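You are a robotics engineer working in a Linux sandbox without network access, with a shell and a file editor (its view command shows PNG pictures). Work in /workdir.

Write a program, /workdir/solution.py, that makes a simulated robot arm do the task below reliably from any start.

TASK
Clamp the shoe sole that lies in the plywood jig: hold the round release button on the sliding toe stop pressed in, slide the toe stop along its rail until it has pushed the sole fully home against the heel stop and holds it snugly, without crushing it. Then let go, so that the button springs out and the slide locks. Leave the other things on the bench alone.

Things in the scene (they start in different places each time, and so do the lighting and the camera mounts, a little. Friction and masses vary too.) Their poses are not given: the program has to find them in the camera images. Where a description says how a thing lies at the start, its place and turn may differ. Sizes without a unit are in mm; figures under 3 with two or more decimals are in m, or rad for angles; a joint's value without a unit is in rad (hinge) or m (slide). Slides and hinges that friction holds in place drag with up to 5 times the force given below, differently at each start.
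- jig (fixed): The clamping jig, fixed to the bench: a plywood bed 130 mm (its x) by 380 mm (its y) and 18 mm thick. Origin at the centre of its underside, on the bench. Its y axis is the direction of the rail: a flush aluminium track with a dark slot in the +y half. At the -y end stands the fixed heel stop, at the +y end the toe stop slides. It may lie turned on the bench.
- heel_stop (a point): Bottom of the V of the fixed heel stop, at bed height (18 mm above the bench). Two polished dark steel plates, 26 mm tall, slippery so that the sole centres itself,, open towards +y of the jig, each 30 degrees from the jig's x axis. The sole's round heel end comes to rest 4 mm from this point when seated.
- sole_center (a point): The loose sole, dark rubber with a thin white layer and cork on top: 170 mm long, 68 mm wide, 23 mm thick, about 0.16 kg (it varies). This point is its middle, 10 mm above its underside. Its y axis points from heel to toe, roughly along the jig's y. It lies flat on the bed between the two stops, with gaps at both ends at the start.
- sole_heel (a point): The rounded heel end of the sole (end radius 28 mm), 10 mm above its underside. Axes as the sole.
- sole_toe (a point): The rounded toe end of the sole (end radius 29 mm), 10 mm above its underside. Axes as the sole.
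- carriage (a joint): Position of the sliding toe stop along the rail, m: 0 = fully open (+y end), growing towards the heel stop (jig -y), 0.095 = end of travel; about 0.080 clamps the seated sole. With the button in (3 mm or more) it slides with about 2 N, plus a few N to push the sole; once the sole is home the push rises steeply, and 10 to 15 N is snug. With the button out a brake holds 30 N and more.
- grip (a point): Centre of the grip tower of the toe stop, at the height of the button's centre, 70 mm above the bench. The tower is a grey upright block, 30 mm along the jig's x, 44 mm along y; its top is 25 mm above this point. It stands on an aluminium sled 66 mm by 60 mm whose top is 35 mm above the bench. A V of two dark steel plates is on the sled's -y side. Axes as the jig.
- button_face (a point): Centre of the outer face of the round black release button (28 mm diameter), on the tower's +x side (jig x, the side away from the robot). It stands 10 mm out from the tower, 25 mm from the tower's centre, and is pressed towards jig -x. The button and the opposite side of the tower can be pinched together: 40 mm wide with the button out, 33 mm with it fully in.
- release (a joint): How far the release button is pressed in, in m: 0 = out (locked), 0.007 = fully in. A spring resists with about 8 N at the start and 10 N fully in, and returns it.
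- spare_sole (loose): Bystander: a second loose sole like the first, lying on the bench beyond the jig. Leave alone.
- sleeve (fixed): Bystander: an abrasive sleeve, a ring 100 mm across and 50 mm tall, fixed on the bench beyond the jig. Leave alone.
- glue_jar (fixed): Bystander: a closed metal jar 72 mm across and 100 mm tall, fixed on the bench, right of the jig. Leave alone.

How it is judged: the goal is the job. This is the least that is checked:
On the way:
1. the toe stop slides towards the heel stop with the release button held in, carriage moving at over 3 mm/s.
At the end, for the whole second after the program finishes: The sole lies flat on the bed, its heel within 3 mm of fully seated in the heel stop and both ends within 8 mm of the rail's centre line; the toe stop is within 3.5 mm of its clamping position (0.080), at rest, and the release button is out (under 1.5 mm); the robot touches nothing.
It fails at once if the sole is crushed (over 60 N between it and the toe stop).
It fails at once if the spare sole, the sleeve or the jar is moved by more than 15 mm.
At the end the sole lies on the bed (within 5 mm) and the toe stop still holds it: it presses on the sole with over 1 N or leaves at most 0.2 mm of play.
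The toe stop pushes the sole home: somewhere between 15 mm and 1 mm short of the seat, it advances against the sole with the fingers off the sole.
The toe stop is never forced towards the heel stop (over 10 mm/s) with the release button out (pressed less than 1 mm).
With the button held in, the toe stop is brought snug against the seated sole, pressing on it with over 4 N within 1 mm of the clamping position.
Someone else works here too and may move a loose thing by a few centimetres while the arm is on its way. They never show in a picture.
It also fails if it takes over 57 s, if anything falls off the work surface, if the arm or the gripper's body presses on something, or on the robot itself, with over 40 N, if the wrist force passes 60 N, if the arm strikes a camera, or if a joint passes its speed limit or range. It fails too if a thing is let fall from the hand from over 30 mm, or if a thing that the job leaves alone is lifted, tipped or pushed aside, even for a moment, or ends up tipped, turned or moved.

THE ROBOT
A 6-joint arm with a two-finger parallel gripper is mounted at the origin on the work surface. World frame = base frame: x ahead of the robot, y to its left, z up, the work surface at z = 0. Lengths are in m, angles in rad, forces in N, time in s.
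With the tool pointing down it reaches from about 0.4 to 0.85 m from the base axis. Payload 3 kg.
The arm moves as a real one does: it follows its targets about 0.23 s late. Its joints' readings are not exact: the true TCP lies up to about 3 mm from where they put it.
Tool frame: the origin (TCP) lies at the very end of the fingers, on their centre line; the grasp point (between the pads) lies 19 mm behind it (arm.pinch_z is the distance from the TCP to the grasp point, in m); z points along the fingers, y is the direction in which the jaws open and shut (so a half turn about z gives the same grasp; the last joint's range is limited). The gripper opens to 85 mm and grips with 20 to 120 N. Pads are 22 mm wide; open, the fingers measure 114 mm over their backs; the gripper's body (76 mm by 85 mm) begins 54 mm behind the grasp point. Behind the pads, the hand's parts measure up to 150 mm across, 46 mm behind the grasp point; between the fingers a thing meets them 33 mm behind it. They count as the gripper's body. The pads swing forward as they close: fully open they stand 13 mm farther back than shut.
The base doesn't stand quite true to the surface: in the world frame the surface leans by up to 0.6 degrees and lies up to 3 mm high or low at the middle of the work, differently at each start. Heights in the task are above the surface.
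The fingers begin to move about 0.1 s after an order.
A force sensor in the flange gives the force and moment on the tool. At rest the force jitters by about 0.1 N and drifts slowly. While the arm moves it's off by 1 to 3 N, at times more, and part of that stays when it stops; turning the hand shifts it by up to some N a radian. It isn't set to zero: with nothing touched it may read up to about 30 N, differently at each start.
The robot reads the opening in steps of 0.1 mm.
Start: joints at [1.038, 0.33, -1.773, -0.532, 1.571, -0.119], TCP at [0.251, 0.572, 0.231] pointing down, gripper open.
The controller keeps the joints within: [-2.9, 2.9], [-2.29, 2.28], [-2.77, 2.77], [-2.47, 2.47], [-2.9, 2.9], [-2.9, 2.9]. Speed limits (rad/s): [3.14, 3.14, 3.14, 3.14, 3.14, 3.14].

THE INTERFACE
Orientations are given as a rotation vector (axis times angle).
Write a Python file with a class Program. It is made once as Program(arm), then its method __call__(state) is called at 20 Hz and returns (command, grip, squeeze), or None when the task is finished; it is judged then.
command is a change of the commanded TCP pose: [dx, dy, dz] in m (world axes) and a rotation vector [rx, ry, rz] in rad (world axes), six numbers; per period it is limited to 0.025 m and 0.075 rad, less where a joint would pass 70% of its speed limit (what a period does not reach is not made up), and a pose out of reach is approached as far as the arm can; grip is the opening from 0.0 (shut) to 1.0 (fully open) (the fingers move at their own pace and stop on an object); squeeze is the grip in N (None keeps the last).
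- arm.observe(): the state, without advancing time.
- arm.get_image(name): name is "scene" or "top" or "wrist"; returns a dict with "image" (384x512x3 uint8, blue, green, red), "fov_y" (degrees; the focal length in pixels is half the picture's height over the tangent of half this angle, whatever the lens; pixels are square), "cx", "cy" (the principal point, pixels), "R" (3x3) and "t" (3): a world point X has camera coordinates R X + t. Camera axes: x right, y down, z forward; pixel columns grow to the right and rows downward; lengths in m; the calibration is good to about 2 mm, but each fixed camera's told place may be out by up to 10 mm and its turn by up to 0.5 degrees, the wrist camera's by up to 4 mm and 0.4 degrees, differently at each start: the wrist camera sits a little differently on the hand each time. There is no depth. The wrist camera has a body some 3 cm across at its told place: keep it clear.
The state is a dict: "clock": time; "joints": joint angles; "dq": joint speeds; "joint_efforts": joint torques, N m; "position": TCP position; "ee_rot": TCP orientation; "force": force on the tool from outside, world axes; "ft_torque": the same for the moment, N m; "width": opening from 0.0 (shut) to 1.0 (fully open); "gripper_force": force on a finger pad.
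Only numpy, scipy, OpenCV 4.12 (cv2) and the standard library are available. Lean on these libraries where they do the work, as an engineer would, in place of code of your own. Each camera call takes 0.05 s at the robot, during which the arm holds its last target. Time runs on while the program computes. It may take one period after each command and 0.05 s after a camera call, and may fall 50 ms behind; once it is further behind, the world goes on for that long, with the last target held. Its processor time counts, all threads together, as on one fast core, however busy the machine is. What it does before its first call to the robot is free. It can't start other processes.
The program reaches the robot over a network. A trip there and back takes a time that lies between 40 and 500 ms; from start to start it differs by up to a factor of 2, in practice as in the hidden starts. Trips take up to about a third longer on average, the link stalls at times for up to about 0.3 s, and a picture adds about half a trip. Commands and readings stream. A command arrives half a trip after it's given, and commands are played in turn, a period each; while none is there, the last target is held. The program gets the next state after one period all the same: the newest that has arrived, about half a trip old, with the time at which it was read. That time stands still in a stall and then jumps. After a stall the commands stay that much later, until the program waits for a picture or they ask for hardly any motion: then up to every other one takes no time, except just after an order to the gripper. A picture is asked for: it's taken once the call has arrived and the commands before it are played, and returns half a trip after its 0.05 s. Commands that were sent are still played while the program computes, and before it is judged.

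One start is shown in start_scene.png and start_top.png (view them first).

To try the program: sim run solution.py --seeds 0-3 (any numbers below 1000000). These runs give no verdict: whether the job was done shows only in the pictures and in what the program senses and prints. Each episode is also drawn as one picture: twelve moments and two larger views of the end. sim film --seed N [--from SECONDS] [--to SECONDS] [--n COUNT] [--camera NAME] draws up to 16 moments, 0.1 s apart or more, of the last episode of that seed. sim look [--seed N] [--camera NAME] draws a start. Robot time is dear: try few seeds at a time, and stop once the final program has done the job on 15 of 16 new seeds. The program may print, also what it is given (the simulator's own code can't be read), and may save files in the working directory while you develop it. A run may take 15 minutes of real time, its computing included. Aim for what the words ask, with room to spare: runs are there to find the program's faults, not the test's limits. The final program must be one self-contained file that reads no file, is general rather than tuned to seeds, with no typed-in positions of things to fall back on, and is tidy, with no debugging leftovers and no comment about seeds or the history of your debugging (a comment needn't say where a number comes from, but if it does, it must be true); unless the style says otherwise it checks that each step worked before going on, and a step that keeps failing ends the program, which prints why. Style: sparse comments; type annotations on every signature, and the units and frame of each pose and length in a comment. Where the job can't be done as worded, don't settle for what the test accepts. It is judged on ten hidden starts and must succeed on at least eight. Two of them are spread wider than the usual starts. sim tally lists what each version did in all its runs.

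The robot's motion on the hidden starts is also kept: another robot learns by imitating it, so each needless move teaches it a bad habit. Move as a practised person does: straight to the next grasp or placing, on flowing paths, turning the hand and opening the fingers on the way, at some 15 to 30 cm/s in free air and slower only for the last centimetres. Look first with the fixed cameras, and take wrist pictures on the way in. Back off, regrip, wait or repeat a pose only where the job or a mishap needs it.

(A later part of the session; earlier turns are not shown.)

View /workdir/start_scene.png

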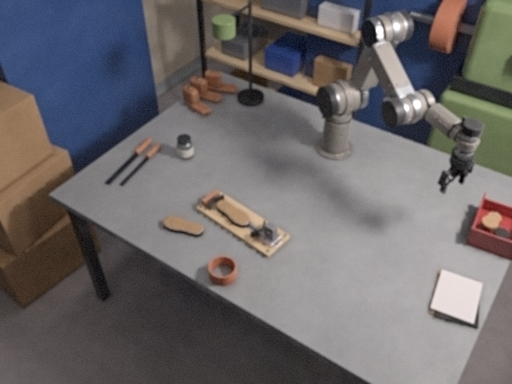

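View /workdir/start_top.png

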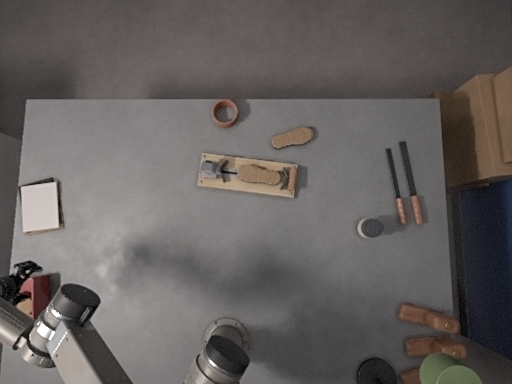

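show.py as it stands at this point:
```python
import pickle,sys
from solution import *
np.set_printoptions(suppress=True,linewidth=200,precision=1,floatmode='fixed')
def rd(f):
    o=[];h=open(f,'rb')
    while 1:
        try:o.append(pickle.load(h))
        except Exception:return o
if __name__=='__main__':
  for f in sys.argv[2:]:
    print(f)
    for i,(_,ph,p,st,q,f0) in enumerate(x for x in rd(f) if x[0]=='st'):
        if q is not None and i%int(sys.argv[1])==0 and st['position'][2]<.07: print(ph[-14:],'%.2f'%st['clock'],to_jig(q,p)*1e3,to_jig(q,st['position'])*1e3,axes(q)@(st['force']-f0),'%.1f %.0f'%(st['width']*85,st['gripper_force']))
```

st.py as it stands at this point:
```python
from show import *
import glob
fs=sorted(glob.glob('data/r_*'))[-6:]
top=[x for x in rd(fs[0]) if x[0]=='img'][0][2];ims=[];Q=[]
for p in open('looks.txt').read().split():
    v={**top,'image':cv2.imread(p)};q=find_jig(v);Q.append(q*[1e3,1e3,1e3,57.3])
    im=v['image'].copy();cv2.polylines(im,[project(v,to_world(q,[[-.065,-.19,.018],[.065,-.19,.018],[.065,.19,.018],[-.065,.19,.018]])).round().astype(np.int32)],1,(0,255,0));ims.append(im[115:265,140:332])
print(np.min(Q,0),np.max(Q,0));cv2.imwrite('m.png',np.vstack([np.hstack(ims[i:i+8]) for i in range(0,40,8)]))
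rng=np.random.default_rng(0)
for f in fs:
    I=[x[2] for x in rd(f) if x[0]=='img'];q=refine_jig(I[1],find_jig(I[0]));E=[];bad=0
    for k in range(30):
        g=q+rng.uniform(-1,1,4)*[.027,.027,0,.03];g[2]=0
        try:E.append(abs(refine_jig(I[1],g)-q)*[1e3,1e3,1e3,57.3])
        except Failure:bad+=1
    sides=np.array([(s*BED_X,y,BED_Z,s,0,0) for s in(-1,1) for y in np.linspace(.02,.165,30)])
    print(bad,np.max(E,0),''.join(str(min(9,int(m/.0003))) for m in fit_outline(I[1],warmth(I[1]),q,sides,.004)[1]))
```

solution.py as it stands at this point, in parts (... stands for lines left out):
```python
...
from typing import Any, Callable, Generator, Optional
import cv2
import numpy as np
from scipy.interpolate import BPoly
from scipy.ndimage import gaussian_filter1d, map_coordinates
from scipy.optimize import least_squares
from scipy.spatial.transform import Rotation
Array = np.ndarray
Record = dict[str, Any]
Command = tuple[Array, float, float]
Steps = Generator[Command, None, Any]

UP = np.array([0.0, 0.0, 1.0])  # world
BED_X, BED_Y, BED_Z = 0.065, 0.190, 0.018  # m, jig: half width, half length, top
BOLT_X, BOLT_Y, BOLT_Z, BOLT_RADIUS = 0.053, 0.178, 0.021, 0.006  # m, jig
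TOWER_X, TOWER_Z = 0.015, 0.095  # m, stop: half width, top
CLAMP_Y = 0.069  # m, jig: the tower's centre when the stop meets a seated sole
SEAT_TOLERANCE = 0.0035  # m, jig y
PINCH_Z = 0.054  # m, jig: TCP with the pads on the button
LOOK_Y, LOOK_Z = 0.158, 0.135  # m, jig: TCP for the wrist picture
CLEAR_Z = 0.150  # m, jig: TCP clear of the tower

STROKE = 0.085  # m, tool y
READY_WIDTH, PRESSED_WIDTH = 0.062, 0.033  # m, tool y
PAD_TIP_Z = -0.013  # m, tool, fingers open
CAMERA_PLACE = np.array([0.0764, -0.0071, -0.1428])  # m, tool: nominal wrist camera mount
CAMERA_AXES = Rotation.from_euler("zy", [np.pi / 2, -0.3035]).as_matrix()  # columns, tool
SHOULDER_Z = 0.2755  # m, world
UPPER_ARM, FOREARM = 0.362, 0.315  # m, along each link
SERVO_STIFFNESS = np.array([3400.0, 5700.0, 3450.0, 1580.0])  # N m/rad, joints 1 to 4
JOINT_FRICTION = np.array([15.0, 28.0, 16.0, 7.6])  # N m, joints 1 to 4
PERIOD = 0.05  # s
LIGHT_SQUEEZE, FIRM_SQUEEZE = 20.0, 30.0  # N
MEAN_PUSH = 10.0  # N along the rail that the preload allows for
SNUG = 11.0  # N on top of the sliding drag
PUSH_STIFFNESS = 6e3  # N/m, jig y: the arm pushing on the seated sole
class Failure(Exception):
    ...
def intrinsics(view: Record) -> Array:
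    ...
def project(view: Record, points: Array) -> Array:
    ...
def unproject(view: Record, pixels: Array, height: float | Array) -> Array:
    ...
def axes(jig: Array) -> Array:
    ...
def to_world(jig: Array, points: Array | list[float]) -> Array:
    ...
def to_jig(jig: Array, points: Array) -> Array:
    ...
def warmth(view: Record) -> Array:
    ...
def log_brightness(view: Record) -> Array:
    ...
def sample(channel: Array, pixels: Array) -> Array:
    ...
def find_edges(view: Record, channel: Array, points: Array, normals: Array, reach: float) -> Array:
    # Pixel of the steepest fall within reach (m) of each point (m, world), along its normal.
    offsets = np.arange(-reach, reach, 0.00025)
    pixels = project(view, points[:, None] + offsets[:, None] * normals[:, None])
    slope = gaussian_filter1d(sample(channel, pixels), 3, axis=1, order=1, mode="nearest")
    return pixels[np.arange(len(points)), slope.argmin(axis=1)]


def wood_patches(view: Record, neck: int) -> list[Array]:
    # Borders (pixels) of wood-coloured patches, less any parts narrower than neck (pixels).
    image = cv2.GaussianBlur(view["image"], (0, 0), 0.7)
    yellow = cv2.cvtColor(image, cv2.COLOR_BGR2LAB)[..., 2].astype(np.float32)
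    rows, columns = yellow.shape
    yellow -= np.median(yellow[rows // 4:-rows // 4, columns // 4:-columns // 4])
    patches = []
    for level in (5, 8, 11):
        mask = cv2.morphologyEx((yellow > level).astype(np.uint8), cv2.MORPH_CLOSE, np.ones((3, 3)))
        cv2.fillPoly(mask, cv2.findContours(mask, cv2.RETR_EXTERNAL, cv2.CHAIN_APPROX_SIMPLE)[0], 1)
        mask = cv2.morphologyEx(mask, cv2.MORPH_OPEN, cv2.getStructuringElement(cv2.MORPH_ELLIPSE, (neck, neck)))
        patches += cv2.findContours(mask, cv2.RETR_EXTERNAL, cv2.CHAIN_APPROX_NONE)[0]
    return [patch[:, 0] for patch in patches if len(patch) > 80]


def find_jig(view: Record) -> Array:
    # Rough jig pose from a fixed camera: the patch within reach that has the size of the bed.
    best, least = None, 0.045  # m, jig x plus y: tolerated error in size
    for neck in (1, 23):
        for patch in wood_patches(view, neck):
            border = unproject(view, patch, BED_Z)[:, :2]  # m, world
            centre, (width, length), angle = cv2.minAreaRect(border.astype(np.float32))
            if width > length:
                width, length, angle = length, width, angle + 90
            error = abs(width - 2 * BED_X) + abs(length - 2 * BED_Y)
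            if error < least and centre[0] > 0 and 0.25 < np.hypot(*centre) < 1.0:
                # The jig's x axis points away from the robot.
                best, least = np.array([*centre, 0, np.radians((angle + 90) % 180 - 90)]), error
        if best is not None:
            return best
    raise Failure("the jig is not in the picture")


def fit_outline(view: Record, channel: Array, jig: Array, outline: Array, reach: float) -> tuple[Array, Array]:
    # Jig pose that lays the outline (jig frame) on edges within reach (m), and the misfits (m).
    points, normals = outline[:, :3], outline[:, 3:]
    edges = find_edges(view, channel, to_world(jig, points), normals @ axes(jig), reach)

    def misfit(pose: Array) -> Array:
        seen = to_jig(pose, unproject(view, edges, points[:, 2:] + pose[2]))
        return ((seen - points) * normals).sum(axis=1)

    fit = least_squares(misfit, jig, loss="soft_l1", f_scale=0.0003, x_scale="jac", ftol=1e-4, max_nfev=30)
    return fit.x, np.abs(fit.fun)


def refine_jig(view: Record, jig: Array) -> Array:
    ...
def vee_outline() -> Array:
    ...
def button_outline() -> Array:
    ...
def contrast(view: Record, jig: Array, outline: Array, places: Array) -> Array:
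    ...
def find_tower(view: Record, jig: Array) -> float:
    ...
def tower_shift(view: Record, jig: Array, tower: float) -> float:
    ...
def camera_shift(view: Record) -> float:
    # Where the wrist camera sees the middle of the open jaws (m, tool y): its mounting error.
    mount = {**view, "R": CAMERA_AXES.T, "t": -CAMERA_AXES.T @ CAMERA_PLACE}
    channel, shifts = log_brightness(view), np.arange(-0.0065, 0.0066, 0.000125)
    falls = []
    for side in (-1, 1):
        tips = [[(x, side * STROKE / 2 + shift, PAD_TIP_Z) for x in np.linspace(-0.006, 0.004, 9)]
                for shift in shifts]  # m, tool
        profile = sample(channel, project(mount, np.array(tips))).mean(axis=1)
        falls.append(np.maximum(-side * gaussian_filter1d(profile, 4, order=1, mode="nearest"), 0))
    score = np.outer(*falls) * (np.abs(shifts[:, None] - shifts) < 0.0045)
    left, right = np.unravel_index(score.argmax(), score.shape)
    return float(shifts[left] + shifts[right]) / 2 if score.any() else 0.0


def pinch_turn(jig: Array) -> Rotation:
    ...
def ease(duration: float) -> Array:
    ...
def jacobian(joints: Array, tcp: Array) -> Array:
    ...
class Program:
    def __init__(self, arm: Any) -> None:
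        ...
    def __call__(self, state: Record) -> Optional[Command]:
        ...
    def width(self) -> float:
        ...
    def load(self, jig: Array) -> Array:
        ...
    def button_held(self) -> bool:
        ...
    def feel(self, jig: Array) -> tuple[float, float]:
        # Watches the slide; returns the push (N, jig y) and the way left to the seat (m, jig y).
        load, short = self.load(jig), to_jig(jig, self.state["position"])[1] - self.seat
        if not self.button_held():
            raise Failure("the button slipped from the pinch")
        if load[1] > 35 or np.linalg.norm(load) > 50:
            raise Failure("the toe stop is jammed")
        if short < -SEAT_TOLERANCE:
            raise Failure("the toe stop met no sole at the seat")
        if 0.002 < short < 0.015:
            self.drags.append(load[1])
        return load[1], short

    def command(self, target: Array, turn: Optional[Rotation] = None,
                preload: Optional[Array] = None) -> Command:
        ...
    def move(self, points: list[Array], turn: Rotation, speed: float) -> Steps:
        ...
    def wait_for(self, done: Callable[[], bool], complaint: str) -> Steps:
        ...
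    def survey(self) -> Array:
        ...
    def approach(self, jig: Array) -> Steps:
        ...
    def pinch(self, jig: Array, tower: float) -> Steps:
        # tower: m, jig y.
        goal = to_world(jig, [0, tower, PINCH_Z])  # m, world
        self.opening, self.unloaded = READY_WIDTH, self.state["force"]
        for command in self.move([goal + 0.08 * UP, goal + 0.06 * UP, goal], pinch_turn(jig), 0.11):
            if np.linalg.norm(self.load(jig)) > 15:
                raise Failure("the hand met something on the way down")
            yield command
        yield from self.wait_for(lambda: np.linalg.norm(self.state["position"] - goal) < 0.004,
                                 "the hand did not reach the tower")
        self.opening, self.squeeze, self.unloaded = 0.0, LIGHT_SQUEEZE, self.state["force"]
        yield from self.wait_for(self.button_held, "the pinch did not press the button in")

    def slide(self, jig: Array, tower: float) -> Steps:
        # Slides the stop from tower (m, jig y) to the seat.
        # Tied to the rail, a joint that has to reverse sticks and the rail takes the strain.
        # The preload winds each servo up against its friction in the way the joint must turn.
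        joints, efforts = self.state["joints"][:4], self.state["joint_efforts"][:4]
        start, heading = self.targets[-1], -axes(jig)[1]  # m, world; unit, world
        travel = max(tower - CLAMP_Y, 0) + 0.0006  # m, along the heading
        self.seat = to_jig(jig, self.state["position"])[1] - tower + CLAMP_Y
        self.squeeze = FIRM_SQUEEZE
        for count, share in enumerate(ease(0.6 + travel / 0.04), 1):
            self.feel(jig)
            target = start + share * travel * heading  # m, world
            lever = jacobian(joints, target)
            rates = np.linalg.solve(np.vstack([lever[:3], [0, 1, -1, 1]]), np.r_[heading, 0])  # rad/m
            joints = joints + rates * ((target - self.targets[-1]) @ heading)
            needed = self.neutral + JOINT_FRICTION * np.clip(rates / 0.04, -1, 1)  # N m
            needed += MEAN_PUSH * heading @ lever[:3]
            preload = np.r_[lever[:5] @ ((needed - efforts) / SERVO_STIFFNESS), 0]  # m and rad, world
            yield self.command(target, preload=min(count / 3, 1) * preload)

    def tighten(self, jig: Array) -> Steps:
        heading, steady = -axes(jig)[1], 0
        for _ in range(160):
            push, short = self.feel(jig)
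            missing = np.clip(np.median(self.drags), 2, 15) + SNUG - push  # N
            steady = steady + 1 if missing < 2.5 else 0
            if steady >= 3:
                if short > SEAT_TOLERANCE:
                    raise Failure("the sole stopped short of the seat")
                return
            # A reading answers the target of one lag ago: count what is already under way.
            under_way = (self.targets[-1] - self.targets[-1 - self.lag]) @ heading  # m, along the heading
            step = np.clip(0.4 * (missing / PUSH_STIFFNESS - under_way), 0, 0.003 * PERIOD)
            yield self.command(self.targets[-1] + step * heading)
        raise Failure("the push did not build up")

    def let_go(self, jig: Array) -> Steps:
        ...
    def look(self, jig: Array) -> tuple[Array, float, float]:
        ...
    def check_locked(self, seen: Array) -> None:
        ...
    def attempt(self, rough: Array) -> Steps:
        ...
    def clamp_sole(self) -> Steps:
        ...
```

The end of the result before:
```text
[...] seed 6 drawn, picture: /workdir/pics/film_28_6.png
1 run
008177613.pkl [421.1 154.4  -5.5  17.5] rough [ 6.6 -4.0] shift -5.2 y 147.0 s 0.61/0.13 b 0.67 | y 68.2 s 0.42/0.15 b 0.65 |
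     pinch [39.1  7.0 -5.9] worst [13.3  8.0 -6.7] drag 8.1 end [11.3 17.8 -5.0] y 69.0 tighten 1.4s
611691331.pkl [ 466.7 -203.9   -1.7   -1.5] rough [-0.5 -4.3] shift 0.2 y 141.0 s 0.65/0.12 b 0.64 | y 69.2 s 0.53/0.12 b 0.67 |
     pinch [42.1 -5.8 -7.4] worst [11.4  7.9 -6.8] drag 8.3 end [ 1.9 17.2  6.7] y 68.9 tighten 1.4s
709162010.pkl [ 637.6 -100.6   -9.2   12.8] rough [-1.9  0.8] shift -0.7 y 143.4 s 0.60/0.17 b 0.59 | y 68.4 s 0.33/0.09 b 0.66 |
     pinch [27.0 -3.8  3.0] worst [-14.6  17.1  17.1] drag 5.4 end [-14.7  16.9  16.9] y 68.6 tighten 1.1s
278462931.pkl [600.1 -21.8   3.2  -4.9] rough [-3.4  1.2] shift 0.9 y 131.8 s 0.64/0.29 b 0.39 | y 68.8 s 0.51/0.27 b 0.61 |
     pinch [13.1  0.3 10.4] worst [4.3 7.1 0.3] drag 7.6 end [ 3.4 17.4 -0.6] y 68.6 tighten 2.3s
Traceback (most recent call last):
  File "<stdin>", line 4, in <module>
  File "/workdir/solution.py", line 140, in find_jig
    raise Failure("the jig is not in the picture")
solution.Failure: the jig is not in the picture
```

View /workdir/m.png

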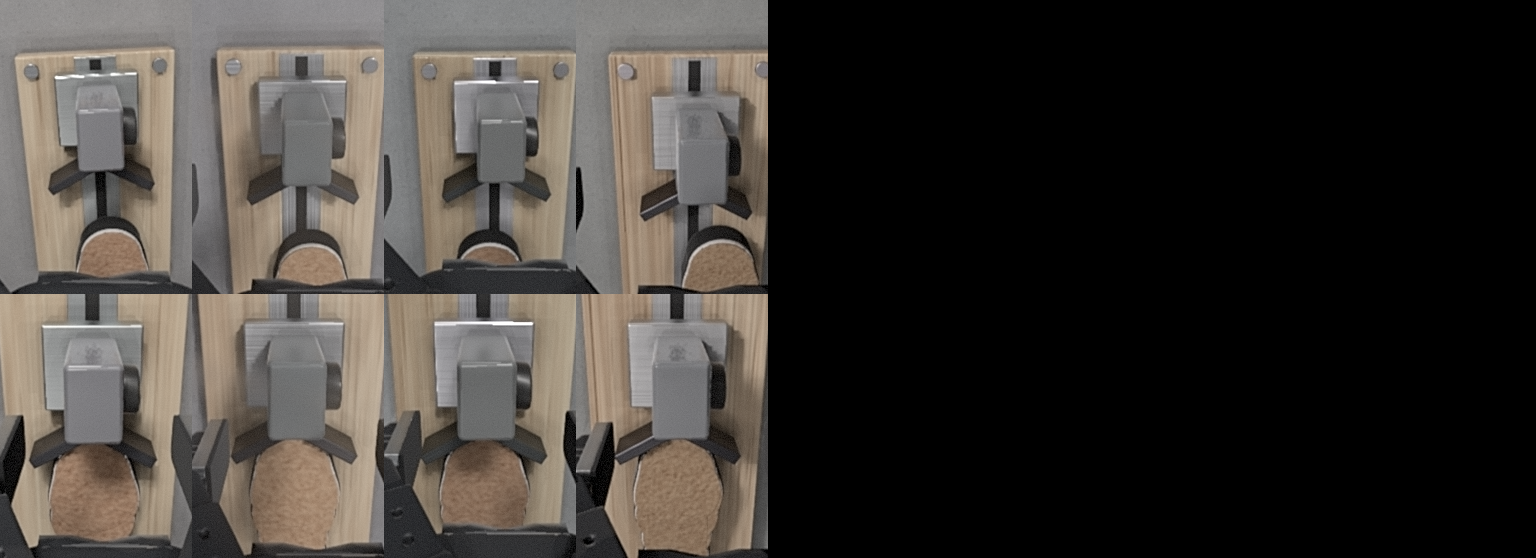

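```bash
cd /workdir; cat > px.py <<'E'
from show import *
import glob
ims=[]
for f in sorted(glob.glob('data/r_*'))[10:]:
    R=rd(f);I=[x for x in R if x[0]=='img'];W=[x[2] for x in I if x[1]=='wrist'];v=W[0];q=refine_jig(v,find_jig(I[0][2]));y=find_tower(v,q)
    L=[x for x in R if x[0]=='st' and x[4] is not None];i=[k for k,x in enumerate(L) if x[3]['width']*85<57][0];j=[k for k,x in enumerate(L) if x[3]['width']*85<34][0]+2;jig=L[j][4]
    print(f[-13:],axes(q)@(L[j][3]['force']-L[j][5]),'pre',to_jig(jig,L[i-1][3]['position'])*1e3,'post',to_jig(jig,L[j][3]['position'])*1e3,'tower %.1f %.1f cam %.1f w %.1f z %.1f'%(tower_shift(v,q,y)*1e3,tower_shift(W[-1],q,.069)*1e3,camera_shift(v)*1e3,L[j][3]['width']*85,q[2]*1e3),'eye',to_jig(q,-v['R'].T@v['t'])*1e3)
    im=cv2.resize(v['image'],None,fx=2,fy=2,interpolation=2);m={**v,"R": CAMERA_AXES.T, "t": -CAMERA_AXES.T @ CAMERA_PLACE}
    P=np.vstack([project(m,np.array([(x,s*.0425+camera_shift(v),-.013) for s in(-1,1) for x in(-.011,-.006,.004,.011)])),project(v,to_world(q,[(s*.015+tower_shift(v,q,y),y+d,.093) for s in(-1,1) for d in(-.019,0,.019)]))])
    for p in P: cv2.circle(im,tuple(np.round(p*2+.5).astype(int)),1,(0,255,0),-1)
    ims.append(im[400:660,280:800])
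ims=ims[-12:];ims+=[ims[0]*0]*(-len(ims)%3);cv2.imwrite('z.png',np.vstack([np.hstack(ims[i:i+3]) for i in range(0,len(ims),3)]))
E
python3 px.py
```

View /workdir/z.png

```text
606453727.pkl [ 2.8 -1.3 19.2] pre [  0.8 132.2  55.0] post [  1.7 132.0  55.8] tower 1.7 1.3 cam 0.9 w 32.6 z 3.2 eye [-18.8 240.2 287.3]
609481007.pkl [ 0.7 -3.5 23.1] pre [  0.6 148.3  54.9] post [  1.6 148.3  55.8] tower 0.7 0.4 cam 0.6 w 32.6 z -1.8 eye [-15.4 236.0 295.1]
293981569.pkl [ 9.6 -0.4 12.7] pre [  0.7 138.6  54.9] post [  1.7 138.4  55.8] tower 1.5 1.2 cam -3.1 w 32.7 z -2.3 eye [ -8.5 244.6 291.1]
442484620.pkl [-6.9 -2.8 26.5] pre [  0.4 125.2  54.8] post [  0.8 126.0  55.5] tower -0.3 -1.4 cam 0.8 w 32.7 z -7.8 eye [-27.1 242.3 304.0]
513306206.pkl [24.8  6.1  2.6] pre [  0.5 127.1  55.0] post [  2.0 127.1  56.3] tower 0.1 0.1 cam -0.5 w 32.4 z 1.5 eye [-13.3 246.3 289.8]
581154922.pkl [-2.3 -2.4 24.9] pre [  0.6 126.3  54.9] post [  1.7 126.2  55.8] tower 0.6 0.3 cam 1.9 w 32.6 z 0.6 eye [-10.5 249.3 293.7]
008177613.pkl [39.1  7.0 -5.9] pre [  0.3 147.2  54.8] post [  1.8 147.1  56.2] tower 1.4 1.7 cam -5.2 w 32.6 z -5.5 eye [  0.1 241.7 306.6]
611691331.pkl [42.1 -5.8 -7.4] pre [  0.6 141.0  55.0] post [  2.0 141.2  56.3] tower 0.4 0.5 cam 0.2 w 32.4 z -1.7 eye [-11.0 236.9 290.2]
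709162010.pkl [27.0 -3.8  3.0] pre [  0.4 143.4  54.8] post [  1.7 143.6  56.0] tower 1.2 1.2 cam -0.7 w 32.7 z -9.2 eye [-12.6 242.4 298.8]
278462931.pkl [13.1  0.3 10.4] pre [  0.5 131.9  54.9] post [  1.5 131.9  55.9] tower 1.8 1.3 cam 0.9 w 32.5 z 3.2 eye [-17.0 239.6 286.6]
```

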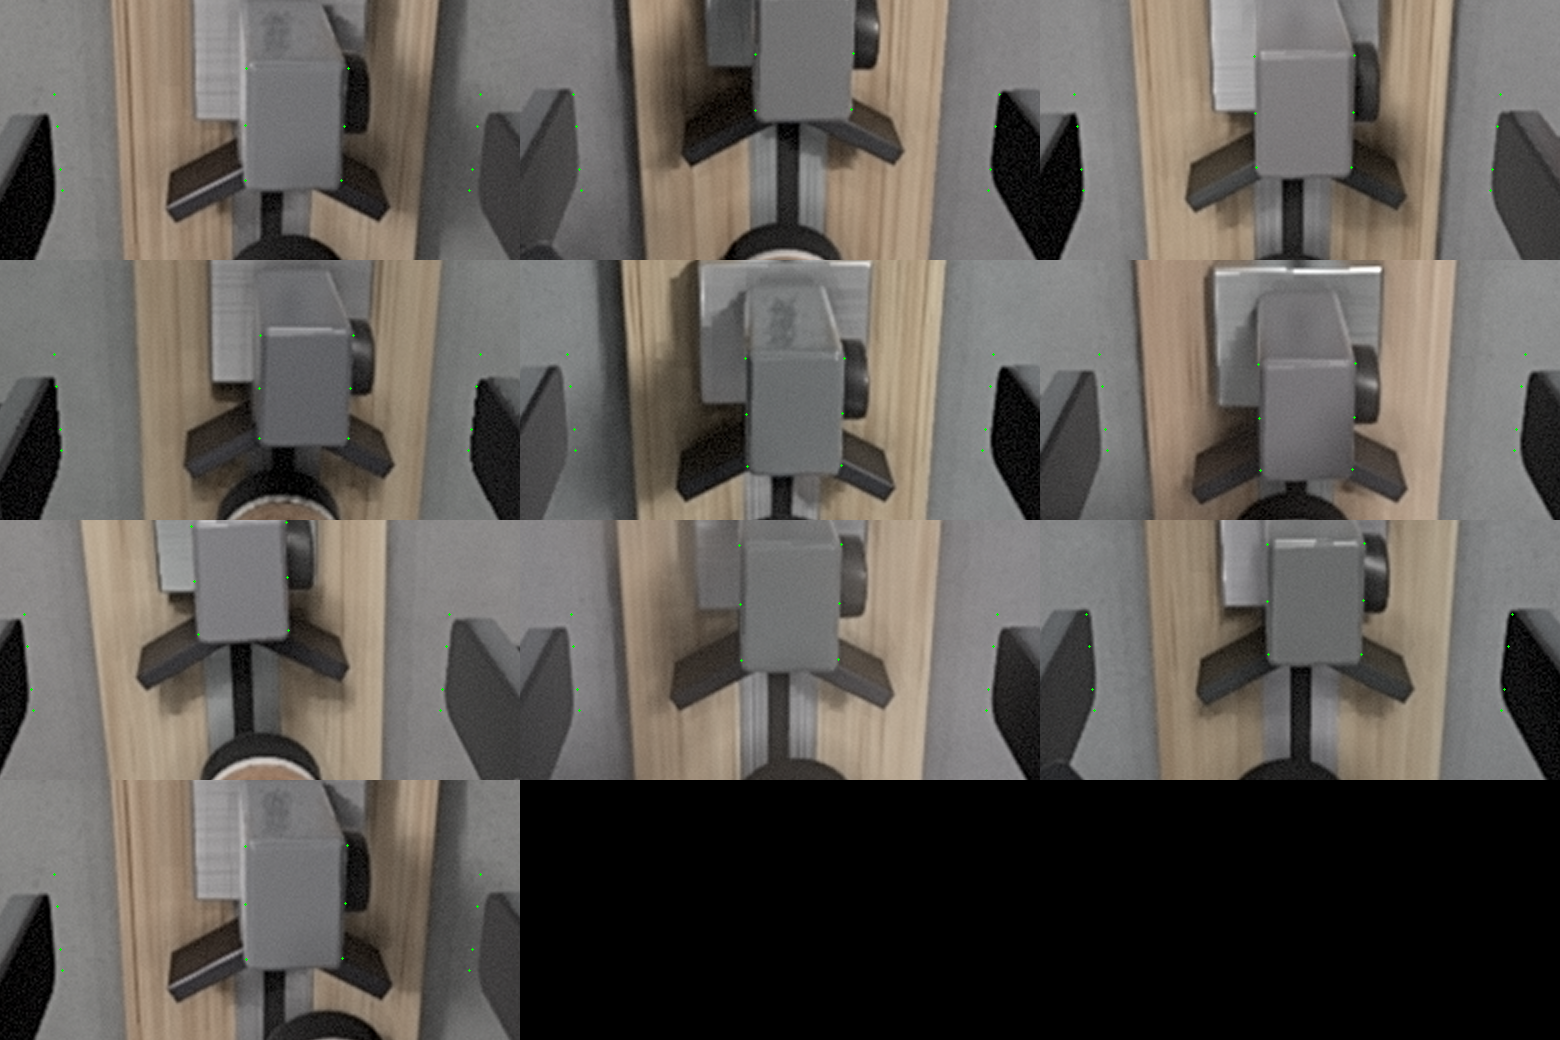

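```bash
cd /workdir; python3 - <<'E'
s=open('solution.py').read()
def rep(a,b):
    global s
    assert a in s,a;s=s.replace(a,b)
rep("PINCH_Z = 0.054","PINCH_X, PINCH_Z = 0.0003, 0.056");rep("[0, tower, PINCH_Z","[PINCH_X, tower, PINCH_Z")
rep("np.arange(-0.0065, 0.0066, 0.000125)","np.arange(-0.008, 0.008, 0.000125)")
rep("        self.squeeze = FIRM_SQUEEZE\n","")
rep("            self.feel(jig)\n            target","            self.feel(jig)\n            # The light squeeze caps the side load until the preload has relieved it.\n            self.squeeze = FIRM_SQUEEZE if count * PERIOD > 0.5 else LIGHT_SQUEEZE\n            target")
rep("or np.linalg.norm(load) > 50:","or (self.squeeze == FIRM_SQUEEZE and np.linalg.norm(load) > 50):")
rep("def wood_patches(view: Record, neck: int)","def wood_patches(view: Record)");rep(", less any parts narrower than neck (pixels).",".")
i=s.index("        cv2.fillPoly(mask, cv2.find");j=s.index("        patches +=");s=s[:i]+s[j:]
i=s.index("def find_jig");j=s.index("def fit_outline")
s=s[:i]+'''def enclose(border: Array, trim: bool) -> tuple[Array, Array]:
    # Jig pose and size (m, jig x and y) of the rectangle round a border (m, world).
    # Trimming leaves out shorter things that touch the long sides.
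    centre, size, angle = cv2.minAreaRect(border[:, :2].astype(np.float32))
    if size[0] > size[1]:
        size, angle = size[::-1], angle + 90
    jig = np.array([*centre, 0, np.radians((angle + 90) % 180 - 90)])  # x away from the robot
    if trim:
        across = to_jig(jig, border)[:, 0]  # m, jig x
        support = (np.abs(across[:, None] - across) < 0.003).sum(axis=1)
        near, far = (across[np.argmax(support * (side * across > 0))] for side in (-1, 1))
        jig[:3], size = to_world(jig, [(near + far) / 2, 0, 0]), (far - near, size[1])
    return jig, np.array(size)


def find_jig(view: Record) -> Array:
    # Rough jig pose from a fixed camera: the patch within reach that has the size of the bed.
    borders = [unproject(view, patch, BED_Z) for patch in wood_patches(view)]  # m, world
    best, least = None, 0.04  # m, jig x plus y: tolerated error in size
    for trim in (False, True):
        for border in borders:
            jig, size = enclose(border, trim)
            error = np.abs(size - [2 * BED_X, 2 * BED_Y]).sum()
            if error < least and jig[0] > 0 and 0.25 < np.hypot(*jig[:2]) < 1.0:
                best, least = jig, error
        if best is not None:
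            return best
    raise Failure("the jig is not in the picture")


'''+s[j:]
open('solution.py','w').write(s)
E
python3 st.py 2>&1| head -1; python3 - <<'E'
from show import *
import glob
v=[x for x in rd(glob.glob('data/*606453727.pkl')[0]) if x[0]=='img'][0][2];q=find_jig(v);print(q*1e3)
for x,y,a in((.095,-.05,5),(.11,-.1,30),(.14,0,90)):
    u={**v,'image':v['image'].copy()};c=project(v,to_world(q,[x,y,.02]));cv2.ellipse(u['image'],(tuple(c),(45,18),a),(90,125,160),-1);print(find_jig(u)*1e3)
try: find_jig({**v,'image':v['image']*0})
except Failure as e: print(e)
for f in sorted(glob.glob('data/r_*'))[10:]: print('%.1f'%(1e3*camera_shift([x[2] for x in rd(f) if x[0]=='img' and x[1]=='wrist'][0])),end=' ')
E
cat solution.py
```

```text
[ 429.1 -216.4    0.0  -20.1] [673.0 159.5   0.0  20.8]
[596.7 -20.7   0.0 -77.0]
[596.7 -20.7   0.0 -76.3]
[596.7 -20.7   0.0 -76.3]
"""Clamp the sole: pinch the toe stop's button, slide the stop home until snug, let go.

Lengths are in m, angles in rad, forces in N and times in s. Frames: world (robot base),
jig (centre of the bed's underside, y along the rail), stop (the jig frame moved along
the rail to below the tower's centre) and tool (TCP).
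A jig pose is [x, y, z, yaw] in the world frame (m, rad).
An outline has rows [point (m), unit normal], the normal leading from bright to dark.
"""
from typing import Any, Callable, Generator, Optional

import cv2
import numpy as np
from scipy.interpolate import BPoly
from scipy.ndimage import gaussian_filter1d, map_coordinates
from scipy.optimize import least_squares
from scipy.spatial.transform import Rotation

Array = np.ndarray
Record = dict[str, Any]
Command = tuple[Array, float, float]
Steps = Generator[Command, None, Any]

UP = np.array([0.0, 0.0, 1.0])  # world
BED_X, BED_Y, BED_Z = 0.065, 0.190, 0.018  # m, jig: half width, half length, top
BOLT_X, BOLT_Y, BOLT_Z, BOLT_RADIUS = 0.053, 0.178, 0.021, 0.006  # m, jig
TOWER_X, TOWER_Z = 0.015, 0.095  # m, stop: half width, top
CLAMP_Y = 0.069  # m, jig: the tower's centre when the stop meets a seated sole
SEAT_TOLERANCE = 0.0035  # m, jig y
PINCH_X, PINCH_Z = 0.0003, 0.056  # m, jig: TCP with the pads on the button
LOOK_Y, LOOK_Z = 0.158, 0.135  # m, jig: TCP for the wrist picture
CLEAR_Z = 0.150  # m, jig: TCP clear of the tower

STROKE = 0.085  # m, tool y
READY_WIDTH, PRESSED_WIDTH = 0.062, 0.033  # m, tool y
PAD_TIP_Z = -0.013  # m, tool, fingers open
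CAMERA_PLACE = np.array([0.0764, -0.0071, -0.1428])  # m, tool: nominal wrist camera mount
CAMERA_AXES = Rotation.from_euler("zy", [np.pi / 2, -0.3035]).as_matrix()  # columns, tool

SHOULDER_Z = 0.2755  # m, world
UPPER_ARM, FOREARM = 0.362, 0.315  # m, along each link
SERVO_STIFFNESS = np.array([3400.0, 5700.0, 3450.0, 1580.0])  # N m/rad, joints 1 to 4
JOINT_FRICTION = np.array([15.0, 28.0, 16.0, 7.6])  # N m, joints 1 to 4

PERIOD = 0.05  # s
LIGHT_SQUEEZE, FIRM_SQUEEZE = 20.0, 30.0  # N
MEAN_PUSH = 10.0  # N along the rail that the preload allows for
SNUG = 11.0  # N on top of the sliding drag
PUSH_STIFFNESS = 6e3  # N/m, jig y: the arm pushing on the seated sole


class Failure(Exception):
    """A step did not work."""


def intrinsics(view: Record) -> Array:
    focal = view["image"].shape[0] / 2 / np.tan(np.radians(view["fov_y"]) / 2)  # pixels
    return np.array([[focal, 0, view["cx"]], [0, focal, view["cy"]], [0, 0, 1]])


def project(view: Record, points: Array) -> Array:
    # Points (m, world) to pixels.
    rays = (points @ view["R"].T + view["t"]) @ intrinsics(view).T
    return rays[..., :2] / rays[..., 2:]


def unproject(view: Record, pixels: Array, height: float | Array) -> Array:
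    # Pixels to points (m, world) at the given height (m, world z).
    eye = -view["R"].T @ view["t"]
    rays = np.c_[pixels, np.ones(len(pixels))] @ np.linalg.inv(intrinsics(view)).T @ view["R"]
    return eye + rays * (height - eye[2]) / rays[:, 2:]


def axes(jig: Array) -> Array:
    # Rows: the jig's x, y and z axes in the world frame.
    return Rotation.from_rotvec(jig[3] * UP).as_matrix().T


def to_world(jig: Array, points: Array | list[float]) -> Array:
    # m, jig to m, world.
    return np.asarray(points) @ axes(jig) + jig[:3]


def to_jig(jig: Array, points: Array) -> Array:
    # m, world to m, jig.
    return (points - jig[:3]) @ axes(jig).T


def warmth(view: Record) -> Array:
    image = view["image"].astype(np.float32)
    return cv2.GaussianBlur(image[..., 2] - image[..., 0], (0, 0), 0.8)


def log_brightness(view: Record) -> Array:
    grey = cv2.cvtColor(view["image"], cv2.COLOR_BGR2GRAY).astype(np.float32)
    return np.log(cv2.GaussianBlur(grey, (0, 0), 0.7) + 30)


def sample(channel: Array, pixels: Array) -> Array:
    return map_coordinates(channel, [pixels[..., 1], pixels[..., 0]], order=1, mode="nearest")


def find_edges(view: Record, channel: Array, points: Array, normals: Array, reach: float) -> Array:
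    # Pixel of the steepest fall within reach (m) of each point (m, world), along its normal.
    offsets = np.arange(-reach, reach, 0.00025)
    pixels = project(view, points[:, None] + offsets[:, None] * normals[:, None])
    slope = gaussian_filter1d(sample(channel, pixels), 3, axis=1, order=1, mode="nearest")
    return pixels[np.arange(len(points)), slope.argmin(axis=1)]


def wood_patches(view: Record) -> list[Array]:
    # Borders (pixels) of wood-coloured patches.
    image = cv2.GaussianBlur(view["image"], (0, 0), 0.7)
    yellow = cv2.cvtColor(image, cv2.COLOR_BGR2LAB)[..., 2].astype(np.float32)
    rows, columns = yellow.shape
    yellow -= np.median(yellow[rows // 4:-rows // 4, columns // 4:-columns // 4])
    patches = []
    for level in (5, 8, 11):
        mask = cv2.morphologyEx((yellow > level).astype(np.uint8), cv2.MORPH_CLOSE, np.ones((3, 3)))
        patches += cv2.findContours(mask, cv2.RETR_EXTERNAL, cv2.CHAIN_APPROX_NONE)[0]
    return [patch[:, 0] for patch in patches if len(patch) > 80]


def enclose(border: Array, trim: bool) -> tuple[Array, Array]:
    # Jig pose and size (m, jig x and y) of the rectangle round a border (m, world).
    # Trimming leaves out shorter things that touch the long sides.
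    centre, size, angle = cv2.minAreaRect(border[:, :2].astype(np.float32))
    if size[0] > size[1]:
        size, angle = size[::-1], angle + 90
    jig = np.array([*centre, 0, np.radians((angle + 90) % 180 - 90)])  # x away from the robot
    if trim:
        across = to_jig(jig, border)[:, 0]  # m, jig x
        support = (np.abs(across[:, None] - across) < 0.003).sum(axis=1)
        near, far = (across[np.argmax(support * (side * across > 0))] for side in (-1, 1))
        jig[:3], size = to_world(jig, [(near + far) / 2, 0, 0]), (far - near, size[1])
    return jig, np.array(size)


def find_jig(view: Record) -> Array:
    # Rough jig pose from a fixed camera: the patch within reach that has the size of the bed.
    borders = [unproject(view, patch, BED_Z) for patch in wood_patches(view)]  # m, world
    best, least = None, 0.04  # m, jig x plus y: tolerated error in size
    for trim in (False, True):
        for border in borders:
            jig, size = enclose(border, trim)
            error = np.abs(size - [2 * BED_X, 2 * BED_Y]).sum()
            if error < least and jig[0] > 0 and 0.25 < np.hypot(*jig[:2]) < 1.0:
                best, least = jig, error
        if best is not None:
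            return best
    raise Failure("the jig is not in the picture")


def fit_outline(view: Record, channel: Array, jig: Array, outline: Array, reach: float) -> tuple[Array, Array]:
    # Jig pose that lays the outline (jig frame) on edges within reach (m), and the misfits (m).
    points, normals = outline[:, :3], outline[:, 3:]
    edges = find_edges(view, channel, to_world(jig, points), normals @ axes(jig), reach)

    def misfit(pose: Array) -> Array:
        seen = to_jig(pose, unproject(view, edges, points[:, 2:] + pose[2]))
        return ((seen - points) * normals).sum(axis=1)

    fit = least_squares(misfit, jig, loss="soft_l1", f_scale=0.0003, x_scale="jac", ftol=1e-4, max_nfev=30)
    return fit.x, np.abs(fit.fun)


def refine_jig(view: Record, jig: Array) -> Array:
    # Jig pose from a wrist picture of the bed's open end.
    sides = [(s * BED_X, y, BED_Z, s, 0, 0) for s in (-1, 1) for y in np.linspace(0.02, 0.165, 30)]
    end = [(s * x, BED_Y, BED_Z / 2, 0, 1, 0) for s in (-1, 1) for x in np.linspace(0.022, 0.042, 8)]
    bolts = [(s * BOLT_X + BOLT_RADIUS * np.cos(a), BOLT_Y + BOLT_RADIUS * np.sin(a), BOLT_Z,
              -np.cos(a), -np.sin(a), 0) for s in (-1, 1) for a in np.arange(16) * np.pi / 8]
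    channel = warmth(view)
    for outline, reach in ((sides + end, 0.035), (sides + end, 0.012), (sides + bolts, 0.004)):
        jig, misfit = fit_outline(view, channel, jig, np.array(outline), reach)
    if max(np.median(part) for part in np.split(misfit, [len(sides)])) > 0.001 or abs(jig[2]) > 0.02:
        raise Failure("the bed's outline does not match the wrist picture")
    return jig


def vee_outline() -> Array:
    # Stop frame: front, end and back edges of the V's two plates.
    cos, sin = np.cos(np.pi / 6), np.sin(np.pi / 6)
    front = [(d * cos, -0.047 - d * sin, 0.044, sin, cos, 0) for d in np.linspace(0.030, 0.044, 8)]
    end = [(0.040 + d * sin, -0.0705 + d * cos, 0.044, -cos, sin, 0) for d in (0.002, 0.004, 0.006)]
    back = [(0.044 - d * cos, -0.0626 + d * sin, 0.020, -sin, -cos, 0) for d in np.linspace(0.003, 0.018, 5)]
    plate = np.array(front + end + back)
    return np.vstack([plate, plate * [-1, 1, 1, -1, 1, 1]])


def button_outline() -> Array:
    # Stop frame: the part of the button's flanks that shows only when it is out.
    return np.array([(x, s * 0.014 - 0.001, 0.070, 0, -s, 0) for s in (-1, 1) for x in (0.019, 0.021, 0.023)])


def contrast(view: Record, jig: Array, outline: Array, places: Array) -> Array:
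    # How well (-1 to 1) an outline (stop frame) matches at each place of the tower (m, jig y).
    channel, points = log_brightness(view), outline[:, :3] + places[:, None, None] * [0, 1, 0]
    bright, dark = (sample(channel, project(view, to_world(jig, points + step * outline[:, 3:])))
                    for step in (-0.0008, 0.0008))
    return np.tanh((bright - dark) / 0.4).mean(axis=1)


def find_tower(view: Record, jig: Array) -> float:
    # Place of the tower's centre along the rail (m, jig y).
    places = np.arange(0.04, BED_Y, 0.0002)
    brow = [(x, -0.0214, TOWER_Z, 0, -1, 0) for x in (-0.002, 0, 0.002)]  # stop frame: above the slot
    score = contrast(view, jig, np.vstack([vee_outline(), button_outline(), brow]), places)
    if score.max() < 0.25:
        raise Failure("the toe stop is not in the wrist picture")
    return float(places[score.argmax()])


def tower_shift(view: Record, jig: Array, tower: float) -> float:
    # Where the picture shows the middle (m, jig x) of the tower that stands at tower (m, jig y).
    x, y = np.meshgrid(np.arange(-0.004, 0.004, 0.0001), tower + np.linspace(-0.019, 0.019, 25))
    colours = cv2.split(np.log(cv2.GaussianBlur(view["image"].astype(np.float32), (0, 0), 0.7) + 30))
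    score = 0
    for side in (-TOWER_X, TOWER_X):
        pixels = project(view, to_world(jig, np.dstack([x + side, y, np.full_like(x, TOWER_Z - 0.002)])))
        slopes = gaussian_filter1d([sample(colour, pixels) for colour in colours], 3, order=1, mode="nearest")
        score += np.sqrt(np.linalg.norm(slopes, axis=0)).mean(axis=0)
    return float(x[0, score.argmax()])


def camera_shift(view: Record) -> float:
    # Where the wrist camera sees the middle of the open jaws (m, tool y): its mounting error.
    mount = {**view, "R": CAMERA_AXES.T, "t": -CAMERA_AXES.T @ CAMERA_PLACE}
    channel, shifts = log_brightness(view), np.arange(-0.008, 0.008, 0.000125)
    falls = []
    for side in (-1, 1):
        tips = [[(x, side * STROKE / 2 + shift, PAD_TIP_Z) for x in np.linspace(-0.006, 0.004, 9)]
                for shift in shifts]  # m, tool
        profile = sample(channel, project(mount, np.array(tips))).mean(axis=1)
        falls.append(np.maximum(-side * gaussian_filter1d(profile, 4, order=1, mode="nearest"), 0))
    score = np.outer(*falls) * (np.abs(shifts[:, None] - shifts) < 0.0045)
    left, right = np.unravel_index(score.argmax(), score.shape)
    return float(shifts[left] + shifts[right]) / 2 if score.any() else 0.0


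def pinch_turn(jig: Array) -> Rotation:
    # Tool in the world frame: pointing down, jaws across the rail, camera at the open end.
    across, along, _ = axes(jig)
    return Rotation.from_matrix(np.c_[along, across, -UP])


def ease(duration: float) -> Array:
    # Share of a move done after each period.
    time = np.linspace(0, 1, max(round(duration / PERIOD), 1) + 1)[1:]
    return time * time * (3 - 2 * time)


def jacobian(joints: Array, tcp: Array) -> Array:
    # Shift (m, world) and turn (rad, world) of the TCP (m, world) per radian of joints 1 to 4.
    base, lift, bend = joints[:3]
    out = np.array([np.cos(base), np.sin(base), 0])
    side = np.cross(UP, out)
    shoulder = SHOULDER_Z * UP  # m, world, as are the next two
    elbow = shoulder + UPPER_ARM * (np.sin(lift) * out + np.cos(lift) * UP)
    wrist = elbow + FOREARM * (np.sin(lift - bend) * out + np.cos(lift - bend) * UP)
    hinges = np.array([UP, side, -side, side])
    return np.vstack([np.cross(hinges, tcp - [shoulder, shoulder, elbow, wrist]).T, hinges.T])


class Program:
    def __init__(self, arm: Any) -> None:
        cv2.setNumThreads(1)
        cv2.cvtColor(np.zeros((2, 2, 3), np.uint8), cv2.COLOR_BGR2LAB)  # builds OpenCV's tables
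        self.arm = arm
        self.state = arm.observe()
        self.targets = [np.array(self.state["position"])]  # m, world: wanted TCP, per period
        self.turn = Rotation.from_rotvec(self.state["ee_rot"])  # wanted tool turn, world
        self.preload = np.zeros(6)  # m and rad, world: commanded pose less wanted pose
        self.opening = STROKE  # m, tool y
        self.squeeze = LIGHT_SQUEEZE  # N
        self.lag = 0  # periods from a command to the reading that shows it
        self.unloaded = np.zeros(3)  # N, world: force reading with nothing touched
        self.neutral = np.array(self.state["joint_efforts"][:4])  # N m: torques less friction
        self.seat = CLAMP_Y  # m, jig y: TCP reading when the stop meets a seated sole
        self.drags = [6.0]  # N, jig y: pushes that kept the stop and the sole sliding
        self.steps = self.clamp_sole()

    def __call__(self, state: Record) -> Optional[Command]:
        turned = (state["joints"] - self.state["joints"])[:4]  # rad
        self.state = state
        if self.width() > 0.05:
            neutral = state["joint_efforts"][:4] - JOINT_FRICTION * np.sign(turned)
            self.neutral = np.where(np.abs(turned) > 0.0003, neutral, self.neutral)
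        try:
            return next(self.steps, None)
        except Failure as failure:
            print(f"Giving up: {failure}.")
            return None

    def width(self) -> float:
        return self.state["width"] * STROKE  # m, tool y

    def load(self, jig: Array) -> Array:
        return axes(jig) @ (self.state["force"] - self.unloaded)  # N, jig axes

    def button_held(self) -> bool:
        return abs(self.width() - PRESSED_WIDTH) < 0.003 and self.state["gripper_force"] > 0.6 * LIGHT_SQUEEZE

    def feel(self, jig: Array) -> tuple[float, float]:
        # Watches the slide; returns the push (N, jig y) and the way left to the seat (m, jig y).
        load, short = self.load(jig), to_jig(jig, self.state["position"])[1] - self.seat
        if not self.button_held():
            raise Failure("the button slipped from the pinch")
        if load[1] > 35 or (self.squeeze == FIRM_SQUEEZE and np.linalg.norm(load) > 50):
            raise Failure("the toe stop is jammed")
        if short < -SEAT_TOLERANCE:
            raise Failure("the toe stop met no sole at the seat")
        if 0.002 < short < 0.015:
            self.drags.append(load[1])
        return load[1], short

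    def command(self, target: Array, turn: Optional[Rotation] = None,
                preload: Optional[Array] = None) -> Command:
        # One period's step to a TCP pose (m, world) plus a preload (m and rad, world).
        turn = self.turn if turn is None else turn
        preload = self.preload if preload is None else preload
        step = np.r_[target - self.targets[-1], (turn * self.turn.inv()).as_rotvec()] + preload - self.preload
        self.targets.append(target)
        self.turn, self.preload = turn, preload
        return step, self.opening / STROKE, self.squeeze

    def move(self, points: list[Array], turn: Rotation, speed: float) -> Steps:
        # Bezier path with these control points (m, world) at a mean speed (m/s).
        path = BPoly(np.array([self.targets[-1], *points])[:, None], [0, 1])(np.linspace(0, 1, 100))
        arc = np.r_[0, np.linalg.norm(np.diff(path, axis=0), axis=1).cumsum()]  # m, along the path
        start, swing = self.turn, (turn * self.turn.inv()).as_rotvec()
        for share in ease(max(arc[-1] / speed, np.linalg.norm(swing) / 0.8, 0.4)):
            target = np.array([np.interp(share * arc[-1], arc, axis) for axis in path.T])
            yield self.command(target, Rotation.from_rotvec(share * swing) * start)

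    def wait_for(self, done: Callable[[], bool], complaint: str) -> Steps:
        for _ in range(60):
            if done():
                return
            yield self.command(self.targets[-1])
        raise Failure(complaint)

    def survey(self) -> Array:
        for camera in ("top", "scene", "top"):
            try:
                return find_jig(self.arm.get_image(camera))
            except Failure as failure:
                print(f"{camera} camera: {failure}.")
        raise Failure("no fixed camera shows the jig")

    def approach(self, jig: Array) -> Steps:
        # Goes to the viewpoint over the bed's open end, and times the lag on the way.
        goal = to_world(jig, [0, LOOK_Y, LOOK_Z])  # m, world
        self.opening, lags = STROKE, []
        for command in self.move([goal + 0.07 * UP, goal], pinch_turn(jig), 0.22):
            lags.append(np.linalg.norm(self.targets[::-1] - self.state["position"], axis=1).argmin())
            yield command
        self.lag = self.lag or int(np.median(lags[len(lags) // 2:]))

    def pinch(self, jig: Array, tower: float) -> Steps:
        # tower: m, jig y.
        goal = to_world(jig, [PINCH_X, tower, PINCH_Z])  # m, world
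        self.opening, self.unloaded = READY_WIDTH, self.state["force"]
        for command in self.move([goal + 0.08 * UP, goal + 0.06 * UP, goal], pinch_turn(jig), 0.11):
            if np.linalg.norm(self.load(jig)) > 15:
                raise Failure("the hand met something on the way down")
            yield command
        yield from self.wait_for(lambda: np.linalg.norm(self.state["position"] - goal) < 0.004,
                                 "the hand did not reach the tower")
        self.opening, self.squeeze, self.unloaded = 0.0, LIGHT_SQUEEZE, self.state["force"]
        yield from self.wait_for(self.button_held, "the pinch did not press the button in")

    def slide(self, jig: Array, tower: float) -> Steps:
        # Slides the stop from tower (m, jig y) to the seat.
        # Tied to the rail, a joint that has to reverse sticks and the rail takes the strain.
        # The preload winds each servo up against its friction in the way the joint must turn.
        joints, efforts = self.state["joints"][:4], self.state["joint_efforts"][:4]
        start, heading = self.targets[-1], -axes(jig)[1]  # m, world; unit, world
        travel = max(tower - CLAMP_Y, 0) + 0.0006  # m, along the heading
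        self.seat = to_jig(jig, self.state["position"])[1] - tower + CLAMP_Y
        for count, share in enumerate(ease(0.6 + travel / 0.04), 1):
            self.feel(jig)
            # The light squeeze caps the side load until the preload has relieved it.
            self.squeeze = FIRM_SQUEEZE if count * PERIOD > 0.5 else LIGHT_SQUEEZE
            target = start + share * travel * heading  # m, world
            lever = jacobian(joints, target)
            rates = np.linalg.solve(np.vstack([lever[:3], [0, 1, -1, 1]]), np.r_[heading, 0])  # rad/m
            joints = joints + rates * ((target - self.targets[-1]) @ heading)
            needed = self.neutral + JOINT_FRICTION * np.clip(rates / 0.04, -1, 1)  # N m
            needed += MEAN_PUSH * heading @ lever[:3]
            preload = np.r_[lever[:5] @ ((needed - efforts) / SERVO_STIFFNESS), 0]  # m and rad, world
            yield self.command(target, preload=min(count / 3, 1) * preload)

    def tighten(self, jig: Array) -> Steps:
        heading, steady = -axes(jig)[1], 0
        for _ in range(160):
            push, short = self.feel(jig)
            missing = np.clip(np.median(self.drags), 2, 15) + SNUG - push  # N
            steady = steady + 1 if missing < 2.5 else 0
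            if steady >= 3:
                if short > SEAT_TOLERANCE:
                    raise Failure("the sole stopped short of the seat")
                return
            # A reading answers the target of one lag ago: count what is already under way.
            under_way = (self.targets[-1] - self.targets[-1 - self.lag]) @ heading  # m, along the heading
            step = np.clip(0.4 * (missing / PUSH_STIFFNESS - under_way), 0, 0.003 * PERIOD)
            yield self.command(self.targets[-1] + step * heading)
        raise Failure("the push did not build up")

    def let_go(self, jig: Array) -> Steps:
        # The push stays on until the button is out and the brake has taken over.
        self.opening = READY_WIDTH
        for _ in range(3):
            yield self.command(self.targets[-1])
        here = np.array(self.state["position"])  # m, world
        yield self.command(here, preload=np.zeros(6))
        yield from self.wait_for(lambda: self.width() > 0.043, "the fingers did not open")
        yield from self.move([np.r_[here[:2], jig[2] + CLEAR_Z]], self.turn, 0.15)

    def look(self, jig: Array) -> tuple[Array, float, float]:
        # Jig pose as the wrist camera sees it, the tower (m, jig y), and the aim's correction (m, jig x).
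        for _ in range(3):
            view = self.arm.get_image("wrist")
            try:
                seen = refine_jig(view, jig)
                tower = find_tower(view, seen)
                return seen, tower, tower_shift(view, seen, tower) - camera_shift(view)
            except Failure as failure:
                print(f"wrist camera: {failure}.")
        raise Failure("the wrist camera cannot place the toe stop")

    def check_locked(self, seen: Array) -> None:
        view = self.arm.get_image("wrist")
        tower = find_tower(view, seen)  # m, jig y
        if abs(tower - CLAMP_Y) > SEAT_TOLERANCE:
            raise Failure("the toe stop is not at its clamping position")
        if contrast(view, seen, button_outline(), tower + np.linspace(-0.002, 0.002, 11)).max() < 0.15:
            raise Failure("the button did not spring out")

    def attempt(self, rough: Array) -> Steps:
        seen, tower, shift = self.look(rough)
        jig = seen + np.r_[shift * axes(seen)[0], 0]
        try:
            yield from self.pinch(jig, tower)
            yield from self.slide(jig, tower)
            yield from self.tighten(jig)
        except Failure:
            yield from self.let_go(jig)
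            raise
        yield from self.let_go(jig)
        self.check_locked(seen)

    def clamp_sole(self) -> Steps:
        rough = self.survey()
        for number in (1, 2):
            yield from self.approach(rough)
            try:
                yield from self.attempt(rough)
                print("The sole is clamped.")
                return
            except Failure as failure:
                print(f"Attempt {number}: {failure}.")
        raise Failure("the sole could not be clamped in two attempts")
Traceback (most recent call last):
  File "<stdin>", line 5, in <module>
  File "/workdir/solution.py", line 150, in find_jig
    raise Failure("the jig is not in the picture")
solution.Failure: the jig is not in the picture
```

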